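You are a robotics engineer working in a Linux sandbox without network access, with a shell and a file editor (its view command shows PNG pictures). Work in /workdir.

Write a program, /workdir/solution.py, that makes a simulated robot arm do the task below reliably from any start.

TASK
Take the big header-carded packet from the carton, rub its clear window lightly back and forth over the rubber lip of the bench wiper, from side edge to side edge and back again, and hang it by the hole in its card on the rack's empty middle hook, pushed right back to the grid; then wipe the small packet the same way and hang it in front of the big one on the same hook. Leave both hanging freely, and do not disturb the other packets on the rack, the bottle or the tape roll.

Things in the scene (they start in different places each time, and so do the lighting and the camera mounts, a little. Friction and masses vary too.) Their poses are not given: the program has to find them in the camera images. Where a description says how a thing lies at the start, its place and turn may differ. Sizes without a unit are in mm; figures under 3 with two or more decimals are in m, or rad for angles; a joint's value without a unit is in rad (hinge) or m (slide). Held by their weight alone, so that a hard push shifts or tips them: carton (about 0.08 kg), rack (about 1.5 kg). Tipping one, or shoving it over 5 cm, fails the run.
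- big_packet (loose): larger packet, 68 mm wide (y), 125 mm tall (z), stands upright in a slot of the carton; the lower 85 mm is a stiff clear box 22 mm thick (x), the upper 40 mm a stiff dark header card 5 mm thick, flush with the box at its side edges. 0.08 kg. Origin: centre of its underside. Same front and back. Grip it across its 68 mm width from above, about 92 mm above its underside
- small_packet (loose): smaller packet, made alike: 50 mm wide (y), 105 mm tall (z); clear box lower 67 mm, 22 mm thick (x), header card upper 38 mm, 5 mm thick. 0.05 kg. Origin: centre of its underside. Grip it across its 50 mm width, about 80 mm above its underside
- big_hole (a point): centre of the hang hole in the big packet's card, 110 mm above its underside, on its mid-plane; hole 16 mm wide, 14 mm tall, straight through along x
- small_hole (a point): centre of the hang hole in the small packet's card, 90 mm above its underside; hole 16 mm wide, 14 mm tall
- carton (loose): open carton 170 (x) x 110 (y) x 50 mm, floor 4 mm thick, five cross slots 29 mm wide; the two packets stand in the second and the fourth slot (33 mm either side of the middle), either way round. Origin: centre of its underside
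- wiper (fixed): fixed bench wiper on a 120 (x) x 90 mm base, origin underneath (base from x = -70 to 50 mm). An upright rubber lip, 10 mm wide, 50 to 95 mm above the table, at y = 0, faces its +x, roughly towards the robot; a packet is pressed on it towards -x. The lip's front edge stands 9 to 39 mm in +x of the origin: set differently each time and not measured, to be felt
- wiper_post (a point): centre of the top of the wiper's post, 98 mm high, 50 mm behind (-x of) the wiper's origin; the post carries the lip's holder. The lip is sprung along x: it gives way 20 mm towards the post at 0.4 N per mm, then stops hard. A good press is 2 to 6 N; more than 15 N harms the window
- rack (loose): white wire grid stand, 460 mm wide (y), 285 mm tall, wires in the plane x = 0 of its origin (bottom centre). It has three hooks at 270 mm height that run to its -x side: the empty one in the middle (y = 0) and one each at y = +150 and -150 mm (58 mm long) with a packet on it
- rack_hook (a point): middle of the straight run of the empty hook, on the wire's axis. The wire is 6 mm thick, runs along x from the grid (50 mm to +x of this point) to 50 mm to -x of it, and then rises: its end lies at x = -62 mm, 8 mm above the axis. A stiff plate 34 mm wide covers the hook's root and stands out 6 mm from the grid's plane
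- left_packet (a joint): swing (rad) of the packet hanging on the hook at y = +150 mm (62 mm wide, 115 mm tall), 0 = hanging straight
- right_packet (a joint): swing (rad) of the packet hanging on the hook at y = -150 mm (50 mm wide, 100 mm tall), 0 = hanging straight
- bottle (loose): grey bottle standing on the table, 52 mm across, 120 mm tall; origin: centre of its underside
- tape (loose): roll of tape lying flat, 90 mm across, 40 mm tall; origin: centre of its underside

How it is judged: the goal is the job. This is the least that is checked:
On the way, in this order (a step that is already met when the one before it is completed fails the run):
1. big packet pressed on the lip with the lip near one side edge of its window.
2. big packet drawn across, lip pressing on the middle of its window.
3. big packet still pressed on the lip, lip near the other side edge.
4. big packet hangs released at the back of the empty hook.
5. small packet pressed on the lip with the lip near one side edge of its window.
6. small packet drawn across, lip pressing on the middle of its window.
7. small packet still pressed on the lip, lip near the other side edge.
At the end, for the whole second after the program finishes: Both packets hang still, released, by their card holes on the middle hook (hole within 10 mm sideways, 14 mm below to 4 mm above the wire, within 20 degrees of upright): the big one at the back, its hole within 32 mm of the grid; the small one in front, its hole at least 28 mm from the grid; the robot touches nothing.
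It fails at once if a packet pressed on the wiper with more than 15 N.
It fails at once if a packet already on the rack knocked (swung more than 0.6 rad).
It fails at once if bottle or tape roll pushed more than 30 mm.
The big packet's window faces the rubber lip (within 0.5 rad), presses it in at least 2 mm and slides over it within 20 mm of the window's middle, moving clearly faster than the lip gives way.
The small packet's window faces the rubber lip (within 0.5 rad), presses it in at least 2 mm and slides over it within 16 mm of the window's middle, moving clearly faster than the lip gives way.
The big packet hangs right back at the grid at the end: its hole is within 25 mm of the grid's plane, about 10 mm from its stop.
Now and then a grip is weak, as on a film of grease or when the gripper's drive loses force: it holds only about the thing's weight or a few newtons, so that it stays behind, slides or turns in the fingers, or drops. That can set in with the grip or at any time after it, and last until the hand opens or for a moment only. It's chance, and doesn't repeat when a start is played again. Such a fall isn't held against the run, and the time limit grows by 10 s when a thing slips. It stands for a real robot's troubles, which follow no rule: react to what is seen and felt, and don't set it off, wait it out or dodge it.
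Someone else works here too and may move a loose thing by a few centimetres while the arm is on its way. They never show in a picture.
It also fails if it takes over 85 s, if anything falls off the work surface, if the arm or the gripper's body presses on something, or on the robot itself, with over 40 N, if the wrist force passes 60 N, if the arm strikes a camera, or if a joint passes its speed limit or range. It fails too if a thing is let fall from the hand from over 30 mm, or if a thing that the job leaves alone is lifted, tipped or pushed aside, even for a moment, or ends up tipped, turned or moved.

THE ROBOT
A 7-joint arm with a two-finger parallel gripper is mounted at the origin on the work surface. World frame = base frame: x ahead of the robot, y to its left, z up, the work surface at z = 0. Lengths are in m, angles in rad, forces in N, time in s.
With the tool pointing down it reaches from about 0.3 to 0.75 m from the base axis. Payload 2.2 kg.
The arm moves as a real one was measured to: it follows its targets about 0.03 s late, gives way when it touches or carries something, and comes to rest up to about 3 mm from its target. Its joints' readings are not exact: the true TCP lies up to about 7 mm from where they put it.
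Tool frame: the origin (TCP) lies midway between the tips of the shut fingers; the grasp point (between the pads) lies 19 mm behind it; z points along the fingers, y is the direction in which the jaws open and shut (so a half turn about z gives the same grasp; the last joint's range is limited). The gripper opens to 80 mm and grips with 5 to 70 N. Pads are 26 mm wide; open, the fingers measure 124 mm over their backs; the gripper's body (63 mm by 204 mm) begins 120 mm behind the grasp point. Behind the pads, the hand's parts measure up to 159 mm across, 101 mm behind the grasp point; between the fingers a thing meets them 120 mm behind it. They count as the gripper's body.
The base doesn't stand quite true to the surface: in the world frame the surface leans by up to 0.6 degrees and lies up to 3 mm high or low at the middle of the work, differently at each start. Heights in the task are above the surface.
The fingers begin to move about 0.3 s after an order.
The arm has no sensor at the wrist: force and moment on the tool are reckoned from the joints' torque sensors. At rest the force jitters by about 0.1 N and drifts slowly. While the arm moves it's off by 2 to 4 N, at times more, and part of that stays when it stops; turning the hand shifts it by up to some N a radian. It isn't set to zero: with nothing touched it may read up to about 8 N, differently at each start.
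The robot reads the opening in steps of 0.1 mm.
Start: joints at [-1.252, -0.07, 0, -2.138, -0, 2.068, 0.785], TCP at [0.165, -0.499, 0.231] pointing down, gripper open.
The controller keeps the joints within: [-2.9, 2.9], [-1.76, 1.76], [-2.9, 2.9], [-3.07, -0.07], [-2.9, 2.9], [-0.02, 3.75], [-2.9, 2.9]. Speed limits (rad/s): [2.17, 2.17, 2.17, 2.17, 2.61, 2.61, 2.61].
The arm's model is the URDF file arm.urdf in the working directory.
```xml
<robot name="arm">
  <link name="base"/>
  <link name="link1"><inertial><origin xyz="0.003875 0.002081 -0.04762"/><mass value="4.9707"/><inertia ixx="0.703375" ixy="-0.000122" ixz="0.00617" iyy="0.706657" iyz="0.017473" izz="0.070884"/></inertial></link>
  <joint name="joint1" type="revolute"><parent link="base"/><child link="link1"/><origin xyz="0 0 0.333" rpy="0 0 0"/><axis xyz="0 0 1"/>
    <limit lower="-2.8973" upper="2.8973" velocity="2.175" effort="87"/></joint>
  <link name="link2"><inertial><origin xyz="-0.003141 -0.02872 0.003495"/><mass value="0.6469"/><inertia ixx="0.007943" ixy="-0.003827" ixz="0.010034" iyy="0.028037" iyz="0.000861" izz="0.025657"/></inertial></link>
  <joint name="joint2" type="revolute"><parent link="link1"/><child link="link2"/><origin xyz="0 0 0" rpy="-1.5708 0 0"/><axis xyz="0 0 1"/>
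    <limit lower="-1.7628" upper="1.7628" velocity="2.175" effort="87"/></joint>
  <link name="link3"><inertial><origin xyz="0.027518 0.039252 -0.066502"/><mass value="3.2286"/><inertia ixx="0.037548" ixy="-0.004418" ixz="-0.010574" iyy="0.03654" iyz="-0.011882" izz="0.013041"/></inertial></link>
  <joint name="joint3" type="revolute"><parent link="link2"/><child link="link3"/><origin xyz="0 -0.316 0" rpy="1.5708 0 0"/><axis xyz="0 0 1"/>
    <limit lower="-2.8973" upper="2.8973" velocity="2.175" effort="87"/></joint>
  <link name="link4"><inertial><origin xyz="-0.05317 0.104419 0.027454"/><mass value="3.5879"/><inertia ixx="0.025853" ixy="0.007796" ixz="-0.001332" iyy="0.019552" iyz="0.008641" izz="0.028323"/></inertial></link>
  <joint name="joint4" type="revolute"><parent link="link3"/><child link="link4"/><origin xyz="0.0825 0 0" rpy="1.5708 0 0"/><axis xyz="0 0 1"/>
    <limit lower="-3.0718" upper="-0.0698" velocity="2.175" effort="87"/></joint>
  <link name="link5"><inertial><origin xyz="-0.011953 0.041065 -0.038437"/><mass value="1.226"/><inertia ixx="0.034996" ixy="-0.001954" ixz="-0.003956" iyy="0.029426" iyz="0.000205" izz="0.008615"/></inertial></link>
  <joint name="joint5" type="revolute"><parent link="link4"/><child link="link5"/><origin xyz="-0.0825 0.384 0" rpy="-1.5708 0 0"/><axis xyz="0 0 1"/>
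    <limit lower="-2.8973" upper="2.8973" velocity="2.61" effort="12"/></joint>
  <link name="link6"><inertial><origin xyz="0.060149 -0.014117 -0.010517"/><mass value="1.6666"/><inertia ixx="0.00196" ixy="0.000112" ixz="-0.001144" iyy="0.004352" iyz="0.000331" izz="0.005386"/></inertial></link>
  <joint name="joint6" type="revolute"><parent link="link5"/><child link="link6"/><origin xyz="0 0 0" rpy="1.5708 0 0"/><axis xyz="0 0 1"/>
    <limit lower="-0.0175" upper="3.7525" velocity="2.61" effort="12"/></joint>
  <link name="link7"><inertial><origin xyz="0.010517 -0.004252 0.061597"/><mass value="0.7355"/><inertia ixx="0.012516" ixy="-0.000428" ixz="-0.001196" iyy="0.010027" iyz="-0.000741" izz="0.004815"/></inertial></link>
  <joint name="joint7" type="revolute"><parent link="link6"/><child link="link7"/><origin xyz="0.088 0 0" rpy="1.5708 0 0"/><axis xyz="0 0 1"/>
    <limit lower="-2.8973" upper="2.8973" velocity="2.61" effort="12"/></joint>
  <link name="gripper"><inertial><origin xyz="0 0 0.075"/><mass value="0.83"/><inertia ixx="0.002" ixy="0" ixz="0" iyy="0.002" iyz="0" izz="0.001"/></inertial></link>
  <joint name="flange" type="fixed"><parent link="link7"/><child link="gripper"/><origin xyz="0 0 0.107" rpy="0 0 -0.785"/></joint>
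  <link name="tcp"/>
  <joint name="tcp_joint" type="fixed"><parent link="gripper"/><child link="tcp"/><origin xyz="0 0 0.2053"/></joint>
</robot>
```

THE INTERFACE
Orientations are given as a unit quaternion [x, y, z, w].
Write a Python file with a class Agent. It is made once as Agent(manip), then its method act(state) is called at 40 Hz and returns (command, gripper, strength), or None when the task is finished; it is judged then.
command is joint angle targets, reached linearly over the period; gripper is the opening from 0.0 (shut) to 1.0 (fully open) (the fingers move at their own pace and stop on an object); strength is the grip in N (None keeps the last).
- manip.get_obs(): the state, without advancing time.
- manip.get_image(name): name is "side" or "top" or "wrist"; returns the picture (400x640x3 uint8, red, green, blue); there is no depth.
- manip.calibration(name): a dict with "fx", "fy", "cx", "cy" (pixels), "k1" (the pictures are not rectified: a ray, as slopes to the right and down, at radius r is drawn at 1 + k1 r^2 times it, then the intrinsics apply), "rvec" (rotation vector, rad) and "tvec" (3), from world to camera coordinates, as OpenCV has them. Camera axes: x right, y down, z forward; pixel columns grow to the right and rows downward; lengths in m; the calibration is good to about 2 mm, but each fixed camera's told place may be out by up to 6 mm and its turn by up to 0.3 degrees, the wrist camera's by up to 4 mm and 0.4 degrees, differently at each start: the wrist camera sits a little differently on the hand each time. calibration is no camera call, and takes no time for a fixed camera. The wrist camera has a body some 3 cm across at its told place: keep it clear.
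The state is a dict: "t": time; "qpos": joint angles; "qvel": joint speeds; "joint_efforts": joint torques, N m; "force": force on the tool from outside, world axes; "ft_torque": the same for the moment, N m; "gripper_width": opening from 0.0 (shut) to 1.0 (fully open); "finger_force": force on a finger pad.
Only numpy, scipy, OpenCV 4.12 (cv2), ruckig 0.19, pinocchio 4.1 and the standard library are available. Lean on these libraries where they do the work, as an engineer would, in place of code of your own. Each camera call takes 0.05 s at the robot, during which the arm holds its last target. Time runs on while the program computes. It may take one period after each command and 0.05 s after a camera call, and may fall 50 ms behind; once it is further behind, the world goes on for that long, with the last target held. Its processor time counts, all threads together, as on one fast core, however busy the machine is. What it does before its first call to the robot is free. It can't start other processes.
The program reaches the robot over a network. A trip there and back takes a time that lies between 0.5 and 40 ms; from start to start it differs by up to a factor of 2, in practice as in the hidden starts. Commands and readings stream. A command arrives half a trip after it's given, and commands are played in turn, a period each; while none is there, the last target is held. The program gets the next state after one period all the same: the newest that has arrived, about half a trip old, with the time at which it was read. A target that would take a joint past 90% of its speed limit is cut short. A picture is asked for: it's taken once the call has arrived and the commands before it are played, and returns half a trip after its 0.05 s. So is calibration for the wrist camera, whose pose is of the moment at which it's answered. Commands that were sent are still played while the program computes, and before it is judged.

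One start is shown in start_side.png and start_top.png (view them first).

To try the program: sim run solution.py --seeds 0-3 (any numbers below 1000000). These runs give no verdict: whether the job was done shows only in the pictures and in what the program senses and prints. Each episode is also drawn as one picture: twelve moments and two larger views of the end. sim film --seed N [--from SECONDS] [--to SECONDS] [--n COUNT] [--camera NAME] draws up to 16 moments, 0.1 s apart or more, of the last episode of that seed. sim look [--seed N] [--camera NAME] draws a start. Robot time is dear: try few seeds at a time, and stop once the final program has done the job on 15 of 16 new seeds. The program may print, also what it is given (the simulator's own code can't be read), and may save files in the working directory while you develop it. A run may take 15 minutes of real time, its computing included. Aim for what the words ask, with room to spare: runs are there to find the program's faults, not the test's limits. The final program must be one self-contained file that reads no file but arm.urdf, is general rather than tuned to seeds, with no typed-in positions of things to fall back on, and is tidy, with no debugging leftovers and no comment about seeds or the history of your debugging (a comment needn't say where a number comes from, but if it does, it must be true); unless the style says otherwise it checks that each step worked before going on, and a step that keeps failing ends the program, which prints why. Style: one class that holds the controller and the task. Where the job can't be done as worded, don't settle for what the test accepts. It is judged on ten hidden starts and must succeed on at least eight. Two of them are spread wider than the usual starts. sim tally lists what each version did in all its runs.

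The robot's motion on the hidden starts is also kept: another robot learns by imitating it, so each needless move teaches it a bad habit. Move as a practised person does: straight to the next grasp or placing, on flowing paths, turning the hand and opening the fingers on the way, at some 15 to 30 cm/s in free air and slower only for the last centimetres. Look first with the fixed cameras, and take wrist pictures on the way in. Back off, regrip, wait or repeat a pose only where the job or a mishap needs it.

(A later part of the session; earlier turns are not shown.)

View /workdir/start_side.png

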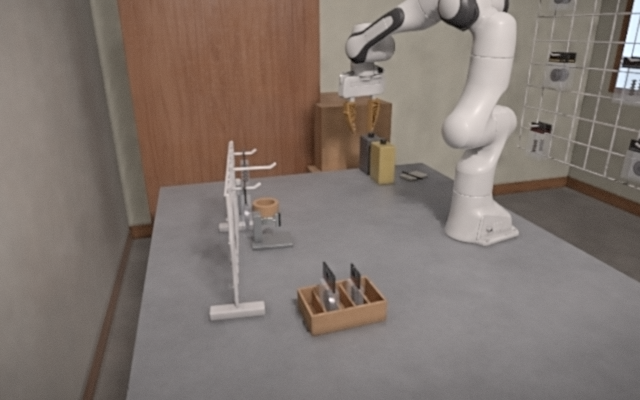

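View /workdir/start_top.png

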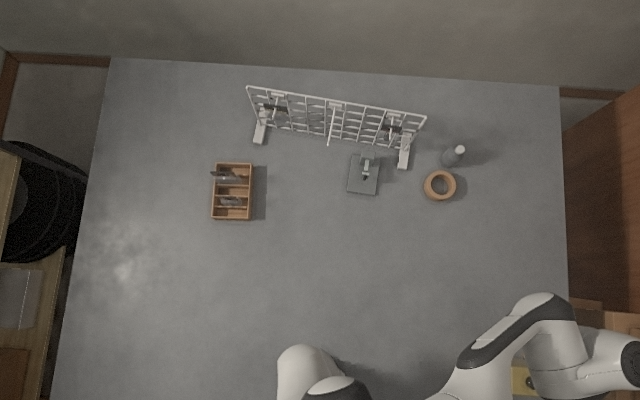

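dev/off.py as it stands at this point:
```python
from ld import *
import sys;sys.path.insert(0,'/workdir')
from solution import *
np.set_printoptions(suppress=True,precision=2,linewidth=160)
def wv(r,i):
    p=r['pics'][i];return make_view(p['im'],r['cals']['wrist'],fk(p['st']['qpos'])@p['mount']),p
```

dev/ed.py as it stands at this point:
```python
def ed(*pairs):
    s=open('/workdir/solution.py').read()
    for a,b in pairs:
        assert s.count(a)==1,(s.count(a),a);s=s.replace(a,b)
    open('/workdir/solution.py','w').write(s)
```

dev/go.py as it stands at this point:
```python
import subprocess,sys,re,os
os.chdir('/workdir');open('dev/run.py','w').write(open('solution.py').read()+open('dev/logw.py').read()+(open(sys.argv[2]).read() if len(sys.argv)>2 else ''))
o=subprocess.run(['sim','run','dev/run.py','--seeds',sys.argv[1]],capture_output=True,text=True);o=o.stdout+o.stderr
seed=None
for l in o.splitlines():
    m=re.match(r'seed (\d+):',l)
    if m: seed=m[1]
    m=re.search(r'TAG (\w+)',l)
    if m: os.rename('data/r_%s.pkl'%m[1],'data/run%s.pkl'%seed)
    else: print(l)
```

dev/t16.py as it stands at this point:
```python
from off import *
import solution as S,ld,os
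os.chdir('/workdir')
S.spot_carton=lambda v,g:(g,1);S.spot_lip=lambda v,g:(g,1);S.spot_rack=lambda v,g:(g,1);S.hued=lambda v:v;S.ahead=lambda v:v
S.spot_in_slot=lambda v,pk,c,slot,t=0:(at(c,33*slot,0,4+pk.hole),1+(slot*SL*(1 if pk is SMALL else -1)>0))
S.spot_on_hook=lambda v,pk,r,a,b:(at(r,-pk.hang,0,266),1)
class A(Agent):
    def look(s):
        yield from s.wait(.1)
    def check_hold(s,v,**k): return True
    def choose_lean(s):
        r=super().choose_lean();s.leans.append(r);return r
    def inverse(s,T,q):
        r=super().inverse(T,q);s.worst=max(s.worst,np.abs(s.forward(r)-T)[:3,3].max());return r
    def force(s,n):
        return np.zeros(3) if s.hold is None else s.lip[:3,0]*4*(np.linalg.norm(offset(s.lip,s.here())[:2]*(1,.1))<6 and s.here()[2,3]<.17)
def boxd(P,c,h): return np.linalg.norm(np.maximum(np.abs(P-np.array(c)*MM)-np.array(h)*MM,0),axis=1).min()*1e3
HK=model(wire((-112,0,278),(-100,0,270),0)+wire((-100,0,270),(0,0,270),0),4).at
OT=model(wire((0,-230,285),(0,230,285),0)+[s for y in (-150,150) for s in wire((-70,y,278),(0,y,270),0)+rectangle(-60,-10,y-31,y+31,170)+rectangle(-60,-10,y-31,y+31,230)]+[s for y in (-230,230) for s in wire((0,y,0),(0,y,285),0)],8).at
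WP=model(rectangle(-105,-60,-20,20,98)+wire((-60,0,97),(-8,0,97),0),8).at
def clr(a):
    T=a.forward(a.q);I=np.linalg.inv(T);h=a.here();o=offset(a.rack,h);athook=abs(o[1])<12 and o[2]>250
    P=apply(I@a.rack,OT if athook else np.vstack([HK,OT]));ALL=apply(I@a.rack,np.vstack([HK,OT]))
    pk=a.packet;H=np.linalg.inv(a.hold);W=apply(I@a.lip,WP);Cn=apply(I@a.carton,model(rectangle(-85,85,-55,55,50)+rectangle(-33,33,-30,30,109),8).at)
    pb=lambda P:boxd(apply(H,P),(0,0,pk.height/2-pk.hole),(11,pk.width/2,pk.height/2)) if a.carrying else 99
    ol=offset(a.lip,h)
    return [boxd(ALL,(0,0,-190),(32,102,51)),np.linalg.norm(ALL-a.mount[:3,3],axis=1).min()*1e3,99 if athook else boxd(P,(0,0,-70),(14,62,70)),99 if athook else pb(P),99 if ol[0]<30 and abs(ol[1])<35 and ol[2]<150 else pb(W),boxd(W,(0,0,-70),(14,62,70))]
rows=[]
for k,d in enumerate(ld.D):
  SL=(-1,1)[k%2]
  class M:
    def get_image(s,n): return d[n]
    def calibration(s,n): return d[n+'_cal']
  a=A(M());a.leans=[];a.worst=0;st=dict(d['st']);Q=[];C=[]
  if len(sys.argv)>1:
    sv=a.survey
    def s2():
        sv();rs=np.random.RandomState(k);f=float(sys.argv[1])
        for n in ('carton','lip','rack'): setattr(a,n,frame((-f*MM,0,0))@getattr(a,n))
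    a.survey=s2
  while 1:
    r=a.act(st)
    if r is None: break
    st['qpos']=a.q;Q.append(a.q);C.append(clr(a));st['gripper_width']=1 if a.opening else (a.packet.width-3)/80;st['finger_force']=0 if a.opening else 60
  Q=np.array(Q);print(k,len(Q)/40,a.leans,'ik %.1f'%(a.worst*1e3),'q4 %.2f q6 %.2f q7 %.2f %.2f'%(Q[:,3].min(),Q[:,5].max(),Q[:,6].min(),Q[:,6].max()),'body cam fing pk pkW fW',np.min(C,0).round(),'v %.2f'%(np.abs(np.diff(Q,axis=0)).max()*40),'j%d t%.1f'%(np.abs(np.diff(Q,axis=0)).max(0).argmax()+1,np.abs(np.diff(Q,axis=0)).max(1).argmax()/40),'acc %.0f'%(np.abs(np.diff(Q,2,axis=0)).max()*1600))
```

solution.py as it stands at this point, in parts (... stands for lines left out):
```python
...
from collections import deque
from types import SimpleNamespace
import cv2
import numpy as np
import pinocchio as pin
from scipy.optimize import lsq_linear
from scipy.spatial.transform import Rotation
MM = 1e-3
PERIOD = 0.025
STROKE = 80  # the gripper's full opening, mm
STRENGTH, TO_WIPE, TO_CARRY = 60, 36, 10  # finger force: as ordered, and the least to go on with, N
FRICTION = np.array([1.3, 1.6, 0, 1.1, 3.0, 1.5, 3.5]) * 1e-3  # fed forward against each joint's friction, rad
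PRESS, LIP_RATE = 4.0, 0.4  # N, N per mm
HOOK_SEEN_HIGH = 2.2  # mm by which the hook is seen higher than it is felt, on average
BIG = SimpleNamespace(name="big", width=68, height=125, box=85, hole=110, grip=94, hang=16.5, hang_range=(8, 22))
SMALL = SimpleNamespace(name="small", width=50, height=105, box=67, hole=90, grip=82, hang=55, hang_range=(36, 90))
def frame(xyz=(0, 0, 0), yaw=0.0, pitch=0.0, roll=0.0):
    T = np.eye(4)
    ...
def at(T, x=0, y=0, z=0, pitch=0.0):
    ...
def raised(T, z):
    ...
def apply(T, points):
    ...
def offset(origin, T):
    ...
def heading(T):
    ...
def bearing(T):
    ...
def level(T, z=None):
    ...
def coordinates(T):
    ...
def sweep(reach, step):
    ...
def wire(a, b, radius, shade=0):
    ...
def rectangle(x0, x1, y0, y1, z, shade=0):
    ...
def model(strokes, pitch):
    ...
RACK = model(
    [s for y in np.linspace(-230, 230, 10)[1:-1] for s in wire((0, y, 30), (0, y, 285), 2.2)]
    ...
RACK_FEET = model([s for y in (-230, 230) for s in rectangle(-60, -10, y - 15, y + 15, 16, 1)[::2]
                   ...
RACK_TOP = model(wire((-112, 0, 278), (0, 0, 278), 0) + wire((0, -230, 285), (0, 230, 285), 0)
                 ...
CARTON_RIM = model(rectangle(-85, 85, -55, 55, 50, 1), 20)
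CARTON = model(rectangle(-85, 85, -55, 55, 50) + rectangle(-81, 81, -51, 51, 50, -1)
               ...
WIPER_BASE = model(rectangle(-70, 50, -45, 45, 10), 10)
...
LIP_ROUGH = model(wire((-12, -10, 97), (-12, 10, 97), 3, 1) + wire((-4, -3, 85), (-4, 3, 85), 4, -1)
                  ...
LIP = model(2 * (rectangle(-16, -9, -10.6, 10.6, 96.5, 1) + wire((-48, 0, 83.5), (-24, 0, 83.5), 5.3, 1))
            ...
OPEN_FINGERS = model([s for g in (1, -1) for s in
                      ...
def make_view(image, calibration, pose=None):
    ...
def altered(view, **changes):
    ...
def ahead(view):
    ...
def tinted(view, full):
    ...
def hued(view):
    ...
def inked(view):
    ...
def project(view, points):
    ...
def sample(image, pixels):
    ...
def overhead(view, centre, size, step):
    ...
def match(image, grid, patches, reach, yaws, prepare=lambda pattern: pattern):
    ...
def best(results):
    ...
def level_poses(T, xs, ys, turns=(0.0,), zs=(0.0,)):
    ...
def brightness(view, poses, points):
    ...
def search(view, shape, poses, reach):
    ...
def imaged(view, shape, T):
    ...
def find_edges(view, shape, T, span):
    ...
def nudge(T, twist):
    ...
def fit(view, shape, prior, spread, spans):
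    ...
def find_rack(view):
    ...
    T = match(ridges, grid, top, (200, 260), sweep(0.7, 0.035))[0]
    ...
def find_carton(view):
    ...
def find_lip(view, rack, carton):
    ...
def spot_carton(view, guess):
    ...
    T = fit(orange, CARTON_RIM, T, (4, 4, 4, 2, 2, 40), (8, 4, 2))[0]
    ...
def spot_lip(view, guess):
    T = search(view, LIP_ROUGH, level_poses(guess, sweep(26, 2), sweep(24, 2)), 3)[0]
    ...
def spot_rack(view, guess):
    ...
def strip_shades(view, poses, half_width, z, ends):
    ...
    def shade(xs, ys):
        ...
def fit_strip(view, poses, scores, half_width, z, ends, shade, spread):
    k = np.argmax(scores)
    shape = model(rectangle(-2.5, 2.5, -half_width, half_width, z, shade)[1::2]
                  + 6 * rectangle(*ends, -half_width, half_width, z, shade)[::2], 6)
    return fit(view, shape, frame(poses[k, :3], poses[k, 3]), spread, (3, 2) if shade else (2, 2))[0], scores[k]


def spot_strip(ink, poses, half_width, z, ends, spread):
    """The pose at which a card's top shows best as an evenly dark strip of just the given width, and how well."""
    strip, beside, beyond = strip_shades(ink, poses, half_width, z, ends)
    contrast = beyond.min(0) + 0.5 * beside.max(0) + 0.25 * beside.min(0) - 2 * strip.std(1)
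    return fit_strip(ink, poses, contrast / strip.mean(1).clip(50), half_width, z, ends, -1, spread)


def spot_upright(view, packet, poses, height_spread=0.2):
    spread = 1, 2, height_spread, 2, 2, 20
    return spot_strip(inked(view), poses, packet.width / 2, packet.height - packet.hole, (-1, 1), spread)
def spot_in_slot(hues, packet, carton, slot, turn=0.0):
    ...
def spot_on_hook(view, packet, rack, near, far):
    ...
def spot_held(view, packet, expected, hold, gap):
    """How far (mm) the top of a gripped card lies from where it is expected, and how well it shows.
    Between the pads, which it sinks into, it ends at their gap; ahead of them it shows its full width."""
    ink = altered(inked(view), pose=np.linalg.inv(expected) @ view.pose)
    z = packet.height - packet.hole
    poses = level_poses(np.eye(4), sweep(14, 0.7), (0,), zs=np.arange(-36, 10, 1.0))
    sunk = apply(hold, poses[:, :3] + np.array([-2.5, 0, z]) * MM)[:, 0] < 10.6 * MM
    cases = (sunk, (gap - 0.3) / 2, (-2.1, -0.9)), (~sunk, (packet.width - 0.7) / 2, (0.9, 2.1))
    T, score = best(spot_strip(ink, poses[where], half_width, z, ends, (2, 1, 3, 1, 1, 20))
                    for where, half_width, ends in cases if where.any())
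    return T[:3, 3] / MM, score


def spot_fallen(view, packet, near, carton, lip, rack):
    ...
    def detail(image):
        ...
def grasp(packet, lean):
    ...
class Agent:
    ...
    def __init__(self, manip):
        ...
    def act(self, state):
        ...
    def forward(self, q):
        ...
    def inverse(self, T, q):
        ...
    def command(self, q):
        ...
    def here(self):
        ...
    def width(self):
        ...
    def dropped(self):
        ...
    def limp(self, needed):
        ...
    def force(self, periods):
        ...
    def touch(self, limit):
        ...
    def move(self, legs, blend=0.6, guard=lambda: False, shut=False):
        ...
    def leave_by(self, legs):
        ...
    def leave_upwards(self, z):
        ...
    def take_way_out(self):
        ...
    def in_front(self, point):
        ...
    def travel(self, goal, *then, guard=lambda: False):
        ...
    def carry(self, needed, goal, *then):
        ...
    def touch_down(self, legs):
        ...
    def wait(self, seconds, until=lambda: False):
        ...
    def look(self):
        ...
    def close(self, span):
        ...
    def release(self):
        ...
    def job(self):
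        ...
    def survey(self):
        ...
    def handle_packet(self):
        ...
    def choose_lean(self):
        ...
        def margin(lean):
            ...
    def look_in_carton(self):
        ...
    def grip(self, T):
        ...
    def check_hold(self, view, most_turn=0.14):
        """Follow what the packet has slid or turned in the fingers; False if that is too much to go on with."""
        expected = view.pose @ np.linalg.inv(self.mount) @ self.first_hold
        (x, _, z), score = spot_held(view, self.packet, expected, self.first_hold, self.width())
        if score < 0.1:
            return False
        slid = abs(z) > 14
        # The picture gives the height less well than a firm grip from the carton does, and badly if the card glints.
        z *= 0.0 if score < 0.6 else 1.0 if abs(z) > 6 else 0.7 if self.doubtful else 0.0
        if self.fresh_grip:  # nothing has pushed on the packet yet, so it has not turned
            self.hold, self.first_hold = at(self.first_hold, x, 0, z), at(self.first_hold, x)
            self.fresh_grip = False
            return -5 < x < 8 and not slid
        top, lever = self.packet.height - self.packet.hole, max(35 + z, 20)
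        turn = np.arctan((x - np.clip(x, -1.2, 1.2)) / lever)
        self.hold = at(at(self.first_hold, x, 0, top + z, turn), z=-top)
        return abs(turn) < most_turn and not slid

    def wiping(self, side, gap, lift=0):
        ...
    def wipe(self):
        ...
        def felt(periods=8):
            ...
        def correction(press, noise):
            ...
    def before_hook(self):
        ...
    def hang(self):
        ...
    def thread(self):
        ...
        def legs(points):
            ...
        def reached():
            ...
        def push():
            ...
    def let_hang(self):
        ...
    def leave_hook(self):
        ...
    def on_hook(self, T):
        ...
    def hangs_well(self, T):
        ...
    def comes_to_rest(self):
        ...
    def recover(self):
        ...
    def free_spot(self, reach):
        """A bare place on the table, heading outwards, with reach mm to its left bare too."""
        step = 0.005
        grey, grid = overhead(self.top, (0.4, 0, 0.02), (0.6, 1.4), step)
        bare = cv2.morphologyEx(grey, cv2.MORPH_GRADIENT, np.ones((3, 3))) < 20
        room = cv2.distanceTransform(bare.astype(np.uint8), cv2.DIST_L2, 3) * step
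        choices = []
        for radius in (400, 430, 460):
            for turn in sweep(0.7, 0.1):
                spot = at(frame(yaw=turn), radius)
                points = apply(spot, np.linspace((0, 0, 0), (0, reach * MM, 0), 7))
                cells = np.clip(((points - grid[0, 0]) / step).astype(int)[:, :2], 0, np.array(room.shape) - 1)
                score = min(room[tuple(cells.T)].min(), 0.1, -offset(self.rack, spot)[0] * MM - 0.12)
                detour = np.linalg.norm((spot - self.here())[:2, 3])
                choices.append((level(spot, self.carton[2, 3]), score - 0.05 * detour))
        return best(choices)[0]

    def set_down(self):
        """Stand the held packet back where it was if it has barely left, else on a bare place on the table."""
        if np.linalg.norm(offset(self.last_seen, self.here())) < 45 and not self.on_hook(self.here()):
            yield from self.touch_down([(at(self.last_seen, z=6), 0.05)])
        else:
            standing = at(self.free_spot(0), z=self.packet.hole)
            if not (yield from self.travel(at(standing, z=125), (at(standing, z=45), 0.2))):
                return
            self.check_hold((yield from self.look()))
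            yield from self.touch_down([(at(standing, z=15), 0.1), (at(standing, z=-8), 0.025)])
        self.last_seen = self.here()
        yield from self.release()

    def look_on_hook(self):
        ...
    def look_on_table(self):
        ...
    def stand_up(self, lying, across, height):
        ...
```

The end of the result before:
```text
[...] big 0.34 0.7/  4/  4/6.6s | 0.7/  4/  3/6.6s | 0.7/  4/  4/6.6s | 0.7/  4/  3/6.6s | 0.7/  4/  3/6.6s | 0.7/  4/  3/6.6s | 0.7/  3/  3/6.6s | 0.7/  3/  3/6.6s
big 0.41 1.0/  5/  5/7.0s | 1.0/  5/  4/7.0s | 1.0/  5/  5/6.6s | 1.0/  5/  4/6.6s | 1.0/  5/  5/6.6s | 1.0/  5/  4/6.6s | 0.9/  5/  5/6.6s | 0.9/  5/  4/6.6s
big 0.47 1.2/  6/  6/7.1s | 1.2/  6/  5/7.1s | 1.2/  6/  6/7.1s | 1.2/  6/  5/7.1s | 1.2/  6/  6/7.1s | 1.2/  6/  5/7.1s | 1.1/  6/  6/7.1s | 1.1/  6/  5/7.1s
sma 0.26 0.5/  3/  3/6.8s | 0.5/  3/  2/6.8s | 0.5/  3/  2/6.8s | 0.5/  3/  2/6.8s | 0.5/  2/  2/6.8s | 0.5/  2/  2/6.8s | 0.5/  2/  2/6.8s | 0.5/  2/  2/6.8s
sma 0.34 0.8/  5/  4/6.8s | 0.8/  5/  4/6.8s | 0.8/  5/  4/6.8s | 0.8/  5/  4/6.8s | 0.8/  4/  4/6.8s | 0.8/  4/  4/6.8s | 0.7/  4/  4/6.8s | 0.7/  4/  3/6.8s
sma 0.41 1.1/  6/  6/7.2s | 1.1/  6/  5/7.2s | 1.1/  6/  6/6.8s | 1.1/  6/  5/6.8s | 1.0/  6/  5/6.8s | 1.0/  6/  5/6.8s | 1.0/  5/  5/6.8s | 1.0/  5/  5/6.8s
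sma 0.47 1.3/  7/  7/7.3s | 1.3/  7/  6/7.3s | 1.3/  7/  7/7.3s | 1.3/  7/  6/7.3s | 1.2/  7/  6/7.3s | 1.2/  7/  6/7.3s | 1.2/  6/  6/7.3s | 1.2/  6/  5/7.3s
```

```bash
cd /workdir/dev; cat > w7.py <<'E'
from off import *
import solution as S,pickle
X=[]
for n in [20,21,22,23,24,26,27,28,29,30,31,32,33,34,35,36,37,38,39,40,41,42,43,221]:
  r=run(n)
  for name,i,res in r['res']:
    if name!='spot_held':continue
    v,p=wv(r,i);w=p['st']['gripper_width']*80;pk=BIG if w>55 else SMALL;hold=p['first_hold']
    X.append((n,i,v,pk,fk(p['st']['qpos'])@hold,hold,w))
def strip2(ink, poses, half_width, z, ends, spread):
    strip, beside, beyond = strip_shades(ink, poses, half_width, z, ends)
    ramp=np.tile(np.linspace(-1,1,7),2)
    uneven=(strip-np.outer(strip@ramp/(ramp@ramp),ramp)).std(1)
    contrast = beyond.min(0) + 0.5 * beside.max(0) + 0.25 * beside.min(0) - 2 * uneven
    return fit_strip(ink, poses, contrast / strip.mean(1).clip(50), half_width, z, ends, -1, spread)
A=[S.spot_held(*x[2:]) for x in X]
def absent(x): return S.spot_held(x[2],x[3],at(x[4],25),at(x[5],25),x[6])
A0=[absent(x) for x in X]
S.spot_strip=strip2
B=[S.spot_held(*x[2:]) for x in X];B0=[absent(x) for x in X]
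for x,a,b in zip(X,A,B):
    if a[1]<.35 or np.abs(a[0]-b[0]).max()>2: print(x[:2],a[0],'%.2f'%a[1],b[0],'%.2f'%b[1])
for R in (A0,B0):
    s=np.array([r[1] for r in R]);xx=np.array([r[0] for r in R]);print(len(s),np.percentile(s,[5,50,90,100]),(s>.1).sum(),((np.abs(xx[:,0])<1.5)&(np.abs(xx[:,2])<8)).sum())
E
python3 w7.py
```

```text
(21, 9) [-0.66 -0.55 -1.87] 0.74 [-0.74 -0.45  2.4 ] 0.83
(24, 11) [-0.43  0.04 -1.23] 0.81 [-0.78  0.65 -3.3 ] 0.83
(24, 12) [-0.85  0.48 -2.98] 0.96 [0.19 0.44 2.45] 1.02
(24, 14) [0.16 0.78 1.77] 0.77 [-1.04  0.58 -4.78] 0.82
(27, 8) [-1.25  0.12 -4.2 ] 1.29 [-0.79  0.32 -1.97] 1.40
(32, 3) [-0.37  0.35 -3.97] 0.42 [ 0.47 -0.37  4.81] 0.52
(32, 4) [-0.01 -0.   -4.63] 0.23 [-0.01 -0.   -4.63] 0.39
(32, 5) [-0.08 -0.24 -5.54] 0.32 [-0.08 -0.24 -5.54] 0.46
(32, 9) [0.06 0.41 0.93] 0.85 [-0.21  0.35 -2.77] 0.90
(32, 10) [-0.08  0.35 -1.81] 0.84 [0.1  0.39 1.26] 0.86
(32, 11) [-0.14  0.32 -0.97] 0.98 [0.01 0.34 1.34] 1.06
(39, 3) [13.97 -0.01  0.  ] -0.01 [ 0.83 -0.84  3.68] 0.16
(39, 7) [ 1.83 -0.72 -7.52] 1.07 [  1.88   0.22 -10.52] 1.08
(42, 5) [  6.11  -0.06 -38.03] 0.12 [  6.11  -0.06 -38.03] 0.12
(43, 3) [0.13 0.8  2.3 ] 0.43 [-0.53  0.46 -1.99] 0.60
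(221, 3) [ 0.15 -0.86 -0.33] 0.12 [0.87 1.03 6.88] 0.19
(221, 4) [0.46 0.64 4.03] 0.07 [ 0.8  -0.23  6.8 ] 0.19
(221, 5) [0.42 0.67 3.94] 0.15 [0.42 0.67 3.94] 0.25
(221, 7) [-0.19  0.32 -5.02] 0.06 [0.48 0.51 3.01] 0.21
(221, 8) [ 0.08  0.48 -2.45] 0.07 [0.53 0.44 3.32] 0.23
(221, 10) [ 0.39 -1.   -5.83] 0.28 [ 0.39 -1.   -5.83] 0.39
(221, 11) [-0.02 -1.18 -6.12] 0.24 [-0.02 -1.18 -6.12] 0.32
(221, 12) [ 0.   -1.23 -5.73] 0.24 [-0.06 -1.21 -5.3 ] 0.34
(221, 13) [ 0.18 -0.74 -0.21] 0.24 [ 0.18 -0.74 -0.21] 0.33
161 [-0.11 -0.01  0.16  0.86] 22 1
161 [-0.08 -0.    0.22  0.86] 26 2
```

```bash
cd /workdir/dev; python3 - <<'E'
from ed import ed
ed(('''def spot_strip(ink, poses, half_width, z, ends, spread):
    """The pose at which a card's top shows best as an evenly dark strip of just the given width, and how well."""
    strip, beside, beyond = strip_shades(ink, poses, half_width, z, ends)
    contrast = beyond.min(0) + 0.5 * beside.max(0) + 0.25 * beside.min(0) - 2 * strip.std(1)
''','''def spot_strip(ink, poses, half_width, z, ends, spread, glint=False):
    """The pose at which a card's top shows best as an evenly dark strip of just the given width, and how well.
    With glint, the strip may brighten steadily from one end to the other."""
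    strip, beside, beyond = strip_shades(ink, poses, half_width, z, ends)
    uneven = (detrend(strip.reshape(len(strip), 2, -1)).std((1, 2)) if glint else strip.std(1))
    contrast = beyond.min(0) + 0.5 * beside.max(0) + 0.25 * beside.min(0) - 2 * uneven
'''.replace('(detrend(strip.reshape(len(strip), 2, -1)).std((1, 2)) if glint else strip.std(1))','XX')),
('''    uneven = XX
''','''    ramp = np.tile(np.linspace(-1, 1, 7), 2)
    uneven = (strip - glint * np.outer(strip @ ramp / (ramp @ ramp), ramp)).std(1)
'''),
('''    T, score = best(spot_strip(ink, poses[where], half_width, z, ends, (2, 1, 3, 1, 1, 20))
                    for where, half_width, ends in cases if where.any())
''','''    for glint in (False, True):
        T, score = best(spot_strip(ink, poses[where], half_width, z, ends, (2, 1, 3, 1, 1, 20), glint)
                        for where, half_width, ends in cases if where.any())
        if score > 0.2:
            break
'''),
('''        if score < 0.1:
            return False
        slid''','''        if score < 0.1 and (abs(x) > 1.5 or abs(z) > 8):  # a faint card counts only where it should be
            return False
        slid'''),
('for radius in (400, 430, 460):','for radius in (430, 460, 490):'),
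('''            standing = at(self.free_spot(0), z=self.packet.hole)
''','''            # Askew, since a hand that leans straight towards the base lines up with the forearm: a singular pose.
            askew = np.copysign(0.6, np.sin(heading(self.here()) - bearing(self.here())))
            standing = at(self.free_spot(0), z=self.packet.hole) @ frame(yaw=askew)
'''))
E
sed -i 's/^    def check_hold(s,v,\*\*k): return True/&\n    def comes_to_rest(s): return True/' t16.py
cat > w8.py <<'E'
src=open('t16.py').read().replace("    def check_hold(s,v,**k): return True","""    def check_hold(s,v,**k):
        s.n=getattr(s,'n',0)+1
        return s.n not in FAILS""").replace("rows=[]","""FAILS=eval(os.environ['FAILS'])
S.spot_fallen=lambda v,pk,near,*a_:(level(a.last_seen)@frame(yaw=.05),10,pk.width,pk.hole)
""")
exec(src)
E
FAILS='(2,8)' python3 w8.py > /tmp/a.txt & FAILS='(1,7)' python3 w8.py > /tmp/b.txt; wait; grep -c Both /tmp/a.txt /tmp/b.txt; grep -h Stopped /tmp/a.txt /tmp/b.txt; grep -c setting /tmp/a.txt /tmp/b.txt; grep -h ik /tmp/a.txt /tmp/b.txt | python3 -c "
import sys,re,numpy as np
L=sys.stdin.read().splitlines()
C=np.array([[float(x) for x in re.search(r'fW \[(.*?)\]',l)[1].split()] for l in L]);print(np.sort(C,0)[:4]);print(max(float(l.split()[1]) for l in L), max(float(re.search(r'ik (\S+)',l)[1]) for l in L))"
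```

```text
/tmp/a.txt:56
/tmp/b.txt:56
/tmp/a.txt:112
/tmp/b.txt:112
[[24. 27. 25. 38. 27. 12.]
 [24. 27. 25. 38. 27. 12.]
 [29. 32. 28. 38. 27. 12.]
 [29. 32. 28. 38. 27. 12.]]
62.025 0.5
```

```bash
cd /workdir; python3 dev/go.py 221; cat > dev/inject.py <<'E'

_A2 = Agent
class Agent(_A2):
    seen = ()
    def hang(s):
        if s.packet.name not in s.seen:
            s.seen += (s.packet.name,)
            yield from s.carry(TO_CARRY, s.before_hook())
            return False
        return (yield from super().hang())
E
python3 dev/go.py 208 dev/inject.py; python3 dev/go.py 200 dev/inject.py
```

```text
seed 221: ran (34.43 s, 0.38 s of it while the program computed)
  peaks (forces smoothed over 0.04 s; joint_speed as a share of its limit): {'wrist_N': 5.44, 'joint_speed': 0.39}; upsets: ['rack was moved 17 mm at 7.5 s']
  printed:
    Both packets are wiped and hung.
    
    big lean 0.34 | 2.0 carton [ 9.2 -3.  0.4] 0.75 | 2.0 in_slot [ 460. -356.  94.] 0.40 | 2.0 in_slot [ 523. -375. 114.] 0.59 | 2.0 in_slot [ 526. -385.  94.] 0.10 | 2.0 in_slot [ 523. -375. 114.] 0.59 | 7.0 lip [-6.  8.  0.1] 0.82 | 7.0 held [0.8 0.9 6.7] 0.18 | wipe True 2.3 N depth 11.0 | 12.2 rack [21.9 4.1 -4.1] 0.73 | 12.2 held [0.1 0.9 6.9] 0.23 | 13.0 rack [-1. -0.2 -0. ] 0.72 | 13.0 held [0.1 0.1 7.4] 0.19 | thread True [-1.3 0.2 1.3] | 15.7 held [-0.2 0.7 3.9] 0.22 | 16.3 on_hook [-17.1  1.5 263.8] 0.42 | 
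    small lean 0.26 | 19.3 carton [-0.2 -0.7 -0.1] 0.79 | 19.3 in_slot [ 460. -356.  94.] 0.48 | 24.1 lip [-0.6 -0.4 -0.3] 0.82 | 24.1 held [ 0.  0.8 -0.9] 0.48 | wipe True 2.7 N depth 11.0 | 28.9 rack [ 1. -0.3 -0.3] 0.70 | 28.9 held [ 0.  0.7 -1.1] 0.55 | thread True [-1.6 0.6 -0.6] | 31.3 held [ 0.4 0.7 -0.2] 0.79 | 31.9 on_hook [-54.7  1. 263.8] 0.83
    weak []
seed 221 drawn, picture: /workdir/pics/film_150_221.png
1 run
seed 208: ran (56.6 s, 1.11 s of it while the program computed)
  peaks (forces smoothed over 0.04 s; joint_speed as a share of its limit): {'wrist_N': 8.74, 'joint_speed': 0.56}
  printed:
    12.0 s: setting the big packet down to grip it afresh.
    29.4 s: setting the small packet down to grip it afresh.
    41.1 s: setting the small packet down to grip it afresh.
    Both packets are wiped and hung.
    
    big lean 0.34 | 2.8 carton [ 3. -7.  3.5] 0.79 | 2.8 in_slot [ 525. -204.  97.] 0.40 | 2.8 in_slot [ 567. -146.  97.] 0.65 | 2.8 in_slot [ 519. -196. 117.] 0.83 | 2.8 in_slot [ 519. -196. 117.] 0.83 | 6.6 lip [-2.8 3.7 -0.5] 0.87 | 6.6 held [-0.1 0.7 1.8] 1.12 | wipe True 3.6 N depth 11.0 | 14.1 held [-0.1 0.3 -1.4] 0.68 | 
    big lean 0.41 | 17.5 upright [442. 137. 115.] 0.94 | 17.5 fallen [442. 137. 115.] 11.72 | 21.6 rack [ 6.2 -1.3 0.2] 0.82 | 21.6 held [-0.6 -0.1 3.1] 1.55 | thread True [-1.2 -0.7 0. ] | 24.4 held [0. 0.1 2.6] 1.12 | 25.0 on_hook [-1.670e+01 1.000e-01 2.638e+02] 1.23 | 
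    small lean 0.41 | 27.5 carton [-0.7 -0. -0.6] 0.81 | 27.5 in_slot [ 567. -146.  97.] 0.63 | wipe False 0.0 N depth 140.0 | 
    small lean 0.41 | 31.9 carton [0.5 0.2 0.5] 0.80 | 31.9 in_slot [ 567. -145.  97.] 0.80 | 36.0 lip [ 0.1 -0.3 -0.4] 0.88 | 36.0 held [0.2 0.1 3.7] 1.31 | wipe True 3.9 N depth 11.0 | 43.1 held [0.1 0.1 2.9] 0.88 | 
    small lean 0.41 | 46.7 upright [441. 136. 94.] 0.81 | 46.7 fallen [441. 136. 94.] 10.46 | 51.1 rack [-0.1 -0.1 0.4] 0.78 | 51.1 held [-0.1 0.  2.7] 1.61 | thread True [-1.6 -0.3 0. ] | 53.4 held [-0.  0.1 2.3] 1.37 | 54.0 on_hook [-5.490e+01 -1.000e-01 2.638e+02] 1.50
    weak [29.3]
seed 208 drawn, picture: /workdir/pics/film_151_208.png
1 run
seed 200: ran (53.22 s, 1.05 s of it while the program computed)
  peaks (forces smoothed over 0.04 s; joint_speed as a share of its limit): {'wrist_N': 7.23, 'joint_speed': 0.57}
  printed:
    11.9 s: setting the big packet down to grip it afresh.
    36.4 s: setting the small packet down to grip it afresh.
    Both packets are wiped and hung.
    
    big lean 0.47 | 2.4 carton [5.8 2.2 3.5] 0.66 | 2.4 in_slot [ 428. -327.  98.] 0.74 | 2.4 in_slot [ 495. -316. 118.] 0.60 | 2.4 in_slot [ 425. -318. 118.] 0.12 | 2.4 in_slot [ 495. -316. 118.] 0.60 | 6.6 lip [-6.4 -3.9 0.3] 0.72 | 6.6 held [0.6 1. 0.7] 1.61 | wipe True 3.8 N depth 11.0 | 13.6 held [0. 1. 0.5] 1.75 | 
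    big lean 0.47 | 17.0 upright [461. 47. 112.] 1.55 | 17.0 fallen [461. 47. 112.] 14.44 | 20.9 rack [8.8 4. 2.2] 0.76 | 20.9 held [-0.7 0.4 1. ] 2.09 | thread True [-1.6 0.2 -0.6] | 23.6 held [-0.1 0.2 1.4] 1.61 | 24.2 on_hook [-17.3  1.4 263.8] 1.60 | 
    small lean 0.47 | 27.2 carton [ 0.1 -0.3 -0.1] 0.68 | 27.2 in_slot [ 428. -327.  97.] 0.75 | 31.5 lip [-0.2 -0.4 -0. ] 0.75 | 31.5 held [-0.1 0.7 1. ] 1.74 | wipe True 3.7 N depth 11.0 | 38.1 held [-0.1 0.7 0.8] 1.97 | 
    small lean 0.47 | 41.7 upright [484. 99. 93.] 1.52 | 41.7 fallen [484. 99. 93.] 11.01 | 45.8 rack [ 0.4 0.2 -1.3] 0.68 | 45.8 held [-1.2 0.4 1.2] 1.88 | thread True [-0.  0.7 1.1] | 48.1 held [0. 0.5 0.6] 1.65 | 48.7 on_hook [-55.1  0.4 263.8] 2.00
    weak []
seed 200 drawn, picture: /workdir/pics/film_152_200.png
1 run
```

```bash
cd /workdir; md5sum solution.py; sim run solution.py --seeds 224-227 | grep -v drawn; sim run solution.py --seeds 228-231 | grep -v drawn
```

```text
e8bcc2360ae7e8b324976ff58e124260  solution.py
seed 224: ran (32.07 s, 0.2 s of it while the program computed)
  peaks (forces smoothed over 0.04 s; joint_speed as a share of its limit): {'wrist_N': 5.35, 'joint_speed': 0.53}
  printed:
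    Both packets are wiped and hung.
seed 225: ran (34.55 s, 0.31 s of it while the program computed)
  peaks (forces smoothed over 0.04 s; joint_speed as a share of its limit): {'wrist_N': 5.68, 'joint_speed': 0.51}; upsets: ['rack was moved 20 mm at 8.0 s']
  printed:
    Both packets are wiped and hung.
seed 226: ran (35.47 s, 0.31 s of it while the program computed)
  peaks (forces smoothed over 0.04 s; joint_speed as a share of its limit): {'wrist_N': 5.8, 'joint_speed': 0.42}; upsets: ['rack was moved 32 mm at 7.7 s']
  printed:
    Both packets are wiped and hung.
seed 227: ran (33.5 s, 0.22 s of it while the program computed)
  peaks (forces smoothed over 0.04 s; joint_speed as a share of its limit): {'wrist_N': 4.91, 'joint_speed': 0.48}
  printed:
    Both packets are wiped and hung.
4 run
seed 228: ran (37.36 s, 0.34 s of it while the program computed)
  peaks (forces smoothed over 0.04 s; joint_speed as a share of its limit): {'wrist_N': 4.86, 'joint_speed': 0.44}
  printed:
    4.1 s: setting the big packet down to grip it afresh.
    Both packets are wiped and hung.
seed 229: ran (37.72 s, 0.38 s of it while the program computed)
  peaks (forces smoothed over 0.04 s; joint_speed as a share of its limit): {'wrist_N': 5.45, 'joint_speed': 0.54}
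  printed:
    4.5 s: setting the big packet down to grip it afresh.
    Both packets are wiped and hung.
seed 230: ran (35.02 s, 0.16 s of it while the program computed)
  peaks (forces smoothed over 0.04 s; joint_speed as a share of its limit): {'wrist_N': 5.78, 'joint_speed': 0.55}
  printed:
    Both packets are wiped and hung.
seed 231: ran (34.19 s, 0.17 s of it while the program computed)
  peaks (forces smoothed over 0.04 s; joint_speed as a share of its limit): {'wrist_N': 6.37, 'joint_speed': 0.51}; upsets: ['rack was moved 26 mm at 4.4 s']
  printed:
    Both packets are wiped and hung.
4 run
```

```bash
cd /workdir; sim run solution.py --seeds 232-235 | grep -v drawn; sim run solution.py --seeds 236-239 | grep -v drawn; sim tally | tail -25
```

```text
seed 232: ran (34.9 s, 0.21 s of it while the program computed)
  peaks (forces smoothed over 0.04 s; joint_speed as a share of its limit): {'wrist_N': 4.85, 'joint_speed': 0.52}
  printed:
    Both packets are wiped and hung.
seed 233: ran (35.08 s, 0.2 s of it while the program computed)
  peaks (forces smoothed over 0.04 s; joint_speed as a share of its limit): {'wrist_N': 6.18, 'joint_speed': 0.54}
  printed:
    Both packets are wiped and hung.
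seed 234: ran (34.52 s, 0.25 s of it while the program computed)
  peaks (forces smoothed over 0.04 s; joint_speed as a share of its limit): {'wrist_N': 5.76, 'joint_speed': 0.54}; upsets: ['rack was moved 15 mm at 7.2 s']
  printed:
    Both packets are wiped and hung.
seed 235: ran (34.13 s, 0.2 s of it while the program computed)
  peaks (forces smoothed over 0.04 s; joint_speed as a share of its limit): {'wrist_N': 5.3, 'joint_speed': 0.53}; upsets: ['rack was moved 34 mm at 6.8 s']
  printed:
    Both packets are wiped and hung.
4 run
seed 236: ran (34.44 s, 0.28 s of it while the program computed)
  peaks (forces smoothed over 0.04 s; joint_speed as a share of its limit): {'wrist_N': 6.05, 'joint_speed': 0.45}
  printed:
    Both packets are wiped and hung.
seed 237: ran (33.05 s, 0.21 s of it while the program computed)
  peaks (forces smoothed over 0.04 s; joint_speed as a share of its limit): {'wrist_N': 5.64, 'joint_speed': 0.57}
  printed:
    Both packets are wiped and hung.
seed 238: ran (35.37 s, 0.22 s of it while the program computed)
  peaks (forces smoothed over 0.04 s; joint_speed as a share of its limit): {'wrist_N': 4.97, 'joint_speed': 0.45}
  printed:
    Both packets are wiped and hung.
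seed 239: ran (34.09 s, 0.27 s of it while the program computed)
  peaks (forces smoothed over 0.04 s; joint_speed as a share of its limit): {'wrist_N': 6.37, 'joint_speed': 0.45}; upsets: ['rack was moved 24 mm at 7.4 s']
  printed:
    Both packets are wiped and hung.
4 run
versions 1-24: 110 runs
version 25, dev/run.py: 1 runs, on seeds 43; peak wrist force 4 N, highest fall 0 mm, largest shift of a thing to be left alone 0 mm
version 26, dev/run.py: 2 runs, on seeds 43; peak wrist force 19 N, highest fall 1 mm, largest shift of a thing to be left alone 39 mm
version 27, dev/run.py: 1 runs, on seeds 39; peak wrist force 7 N, highest fall 8 mm, largest shift of a thing to be left alone 0 mm
version 28, solution.py: 16 runs, on seeds 200-215; peak wrist force 9 N, highest fall 2 mm, largest shift of a thing to be left alone 0 mm
version 29, dev/runw.py: 3 runs, on seeds 200,203,208; peak wrist force 7 N, highest fall 1 mm, largest shift of a thing to be left alone 0 mm
version 30, dev/runw.py: 3 runs, on seeds 203,206,208; peak wrist force 6 N, highest fall 0 mm, largest shift of a thing to be left alone 0 mm
version 31, dev/runw.py: 4 runs, on seeds 206-209; peak wrist force 7 N, highest fall 1 mm, largest shift of a thing to be left alone 0 mm
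version 32, solution.py: 8 runs, on seeds 216-223; peak wrist force 13 N, highest fall 1 mm, largest shift of a thing to be left alone 0 mm
version 33, dev/run.py: 1 runs, on seeds 221; peak wrist force 11 N, highest fall 2 mm, largest shift of a thing to be left alone 0 mm
version 34, dev/run.py: 1 runs, on seeds 221; peak wrist force 5 N, highest fall 0 mm, largest shift of a thing to be left alone 0 mm
version 35, dev/run.py: 2 runs, on seeds 200,208; peak wrist force 9 N, highest fall 0 mm, largest shift of a thing to be left alone 0 mm
version 36, solution.py as it stands: 16 runs, on seeds 224-239; peak wrist force 6 N, highest fall 1 mm, largest shift of a thing to be left alone 0 mm
```

```bash
cd /workdir; python3 - <<'E'
import cv2,glob,numpy as np,os
T=[]
for s in range(224,240):
    f=max(glob.glob(f'pics/film_*_{s}.png'),key=os.path.getmtime);im=cv2.imread(f)
    t=im[675:1125,0:600][60:360,60:540].copy();cv2.putText(t,str(s),(5,290),0,.8,(0,255,255),2);T.append(t)
cv2.imwrite('pics/ends.png',np.vstack([np.hstack(T[i:i+4]) for i in range(0,16,4)]))
E
md5sum solution.py; awk 'length>120' solution.py; grep -n -i -E 'seed|debug|pickle|open\(' solution.py; diff dev/v28.py solution.py
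```

View /workdir/pics/ends.png

```text
e8bcc2360ae7e8b324976ff58e124260  solution.py
403,404c403,405
< def spot_strip(ink, poses, half_width, z, ends, spread):
<     """The pose at which a card's top shows best as an evenly dark strip of just the given width, and how well."""
---
> def spot_strip(ink, poses, half_width, z, ends, spread, glint=False):
>     """The pose at which a card's top shows best as an evenly dark strip of just the given width, and how well.
>     With glint, the strip may brighten steadily from one end to the other."""
406c407,409
<     contrast = beyond.min(0) + 0.5 * beside.max(0) + 0.25 * beside.min(0) - 2 * strip.std(1)
---
>     ramp = np.tile(np.linspace(-1, 1, 7), 2)
>     uneven = (strip - glint * np.outer(strip @ ramp / (ramp @ ramp), ramp)).std(1)
>     contrast = beyond.min(0) + 0.5 * beside.max(0) + 0.25 * beside.min(0) - 2 * uneven
447,448c450,454
<     T, score = best(spot_strip(ink, poses[where], half_width, z, ends, (2, 1, 3, 1, 1, 20))
<                     for where, half_width, ends in cases if where.any())
---
>     for glint in (False, True):
>         T, score = best(spot_strip(ink, poses[where], half_width, z, ends, (2, 1, 3, 1, 1, 20), glint)
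>                         for where, half_width, ends in cases if where.any())
>         if score > 0.2:
>             break
694a701,702
>         if not self.comes_to_rest():
>             raise RuntimeError("both packets are wiped and hung, but the front one has not stopped swaying")
784c792
<         if score < 0.1:
---
>         if score < 0.1 and (abs(x) > 1.5 or abs(z) > 8):  # a faint card counts only where it should be
927a936,949
>     def comes_to_rest(self):
>         """Watch the packet just hung until its picture changes little more than the camera's noise."""
>         levels = np.array([self.packet.height, self.packet.box, 0]) - self.packet.hole
>         points = level_poses(self.last_seen, sweep(13, 1), sweep(self.packet.width / 2 + 2, 1), zs=levels)[:, :3]
>         pose, recent, deadline = self.forward(self.q) @ self.mount, deque(maxlen=4), self.state["t"] + 6
>         while self.manip.get_obs()["t"] < deadline:
>             view = make_view(self.manip.get_image("wrist"), self.lens, pose)
>             recent.append(view.grey)
>             change = np.ptp(recent, axis=0)
>             sway, noise = np.percentile(sample(change, project(view, points)), 95), np.median(change[::4, ::4])
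>             if len(recent) == recent.maxlen and sway < 3 * noise:
>                 return True
>         return False
> 
952c974
<         for radius in (400, 430, 460):
---
>         for radius in (430, 460, 490):
967c989,991
<             standing = at(self.free_spot(0), z=self.packet.hole)
---
>             # Askew, since a hand that leans straight towards the base lines up with the forearm: a singular pose.
>             askew = np.copysign(0.6, np.sin(heading(self.here()) - bearing(self.here())))
>             standing = at(self.free_spot(0), z=self.packet.hole) @ frame(yaw=askew)
```

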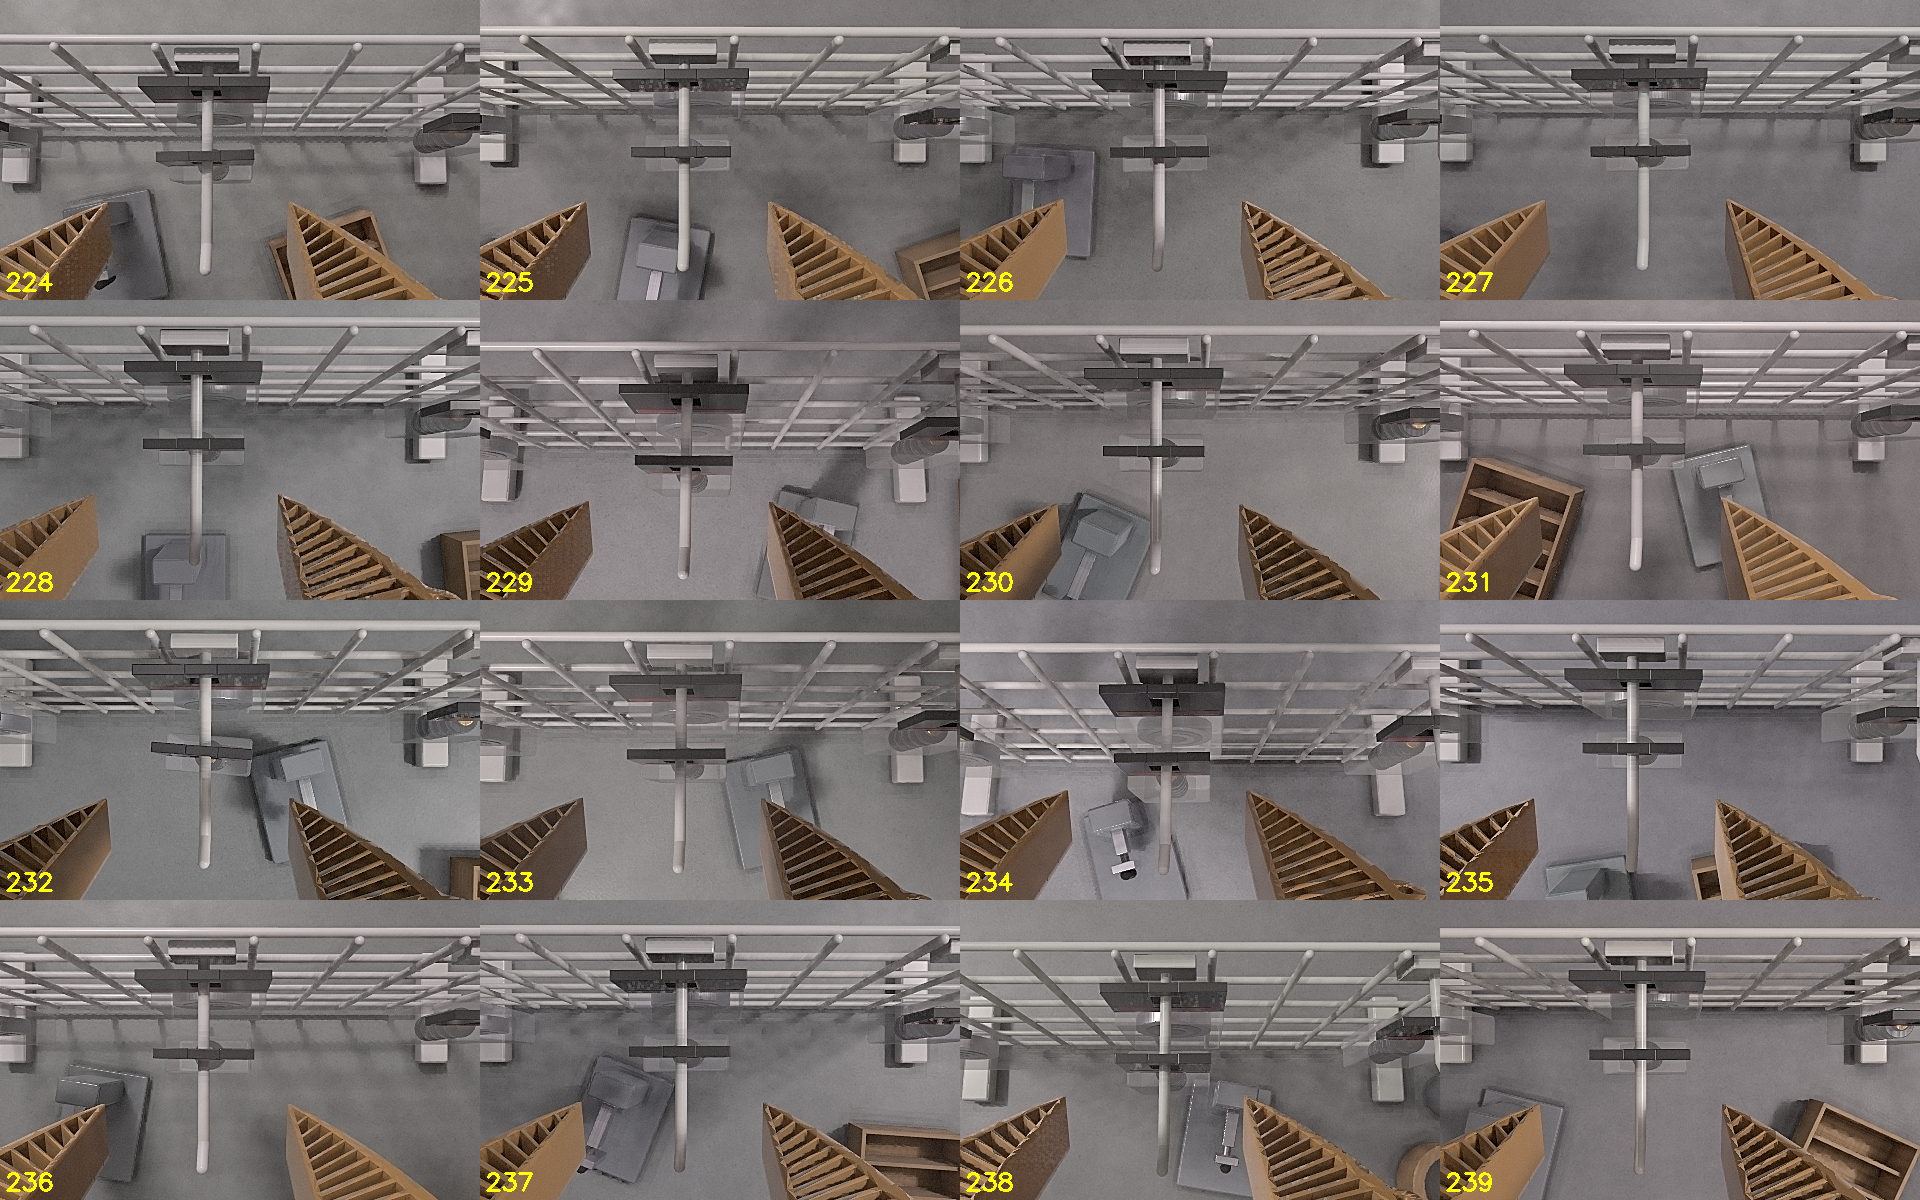

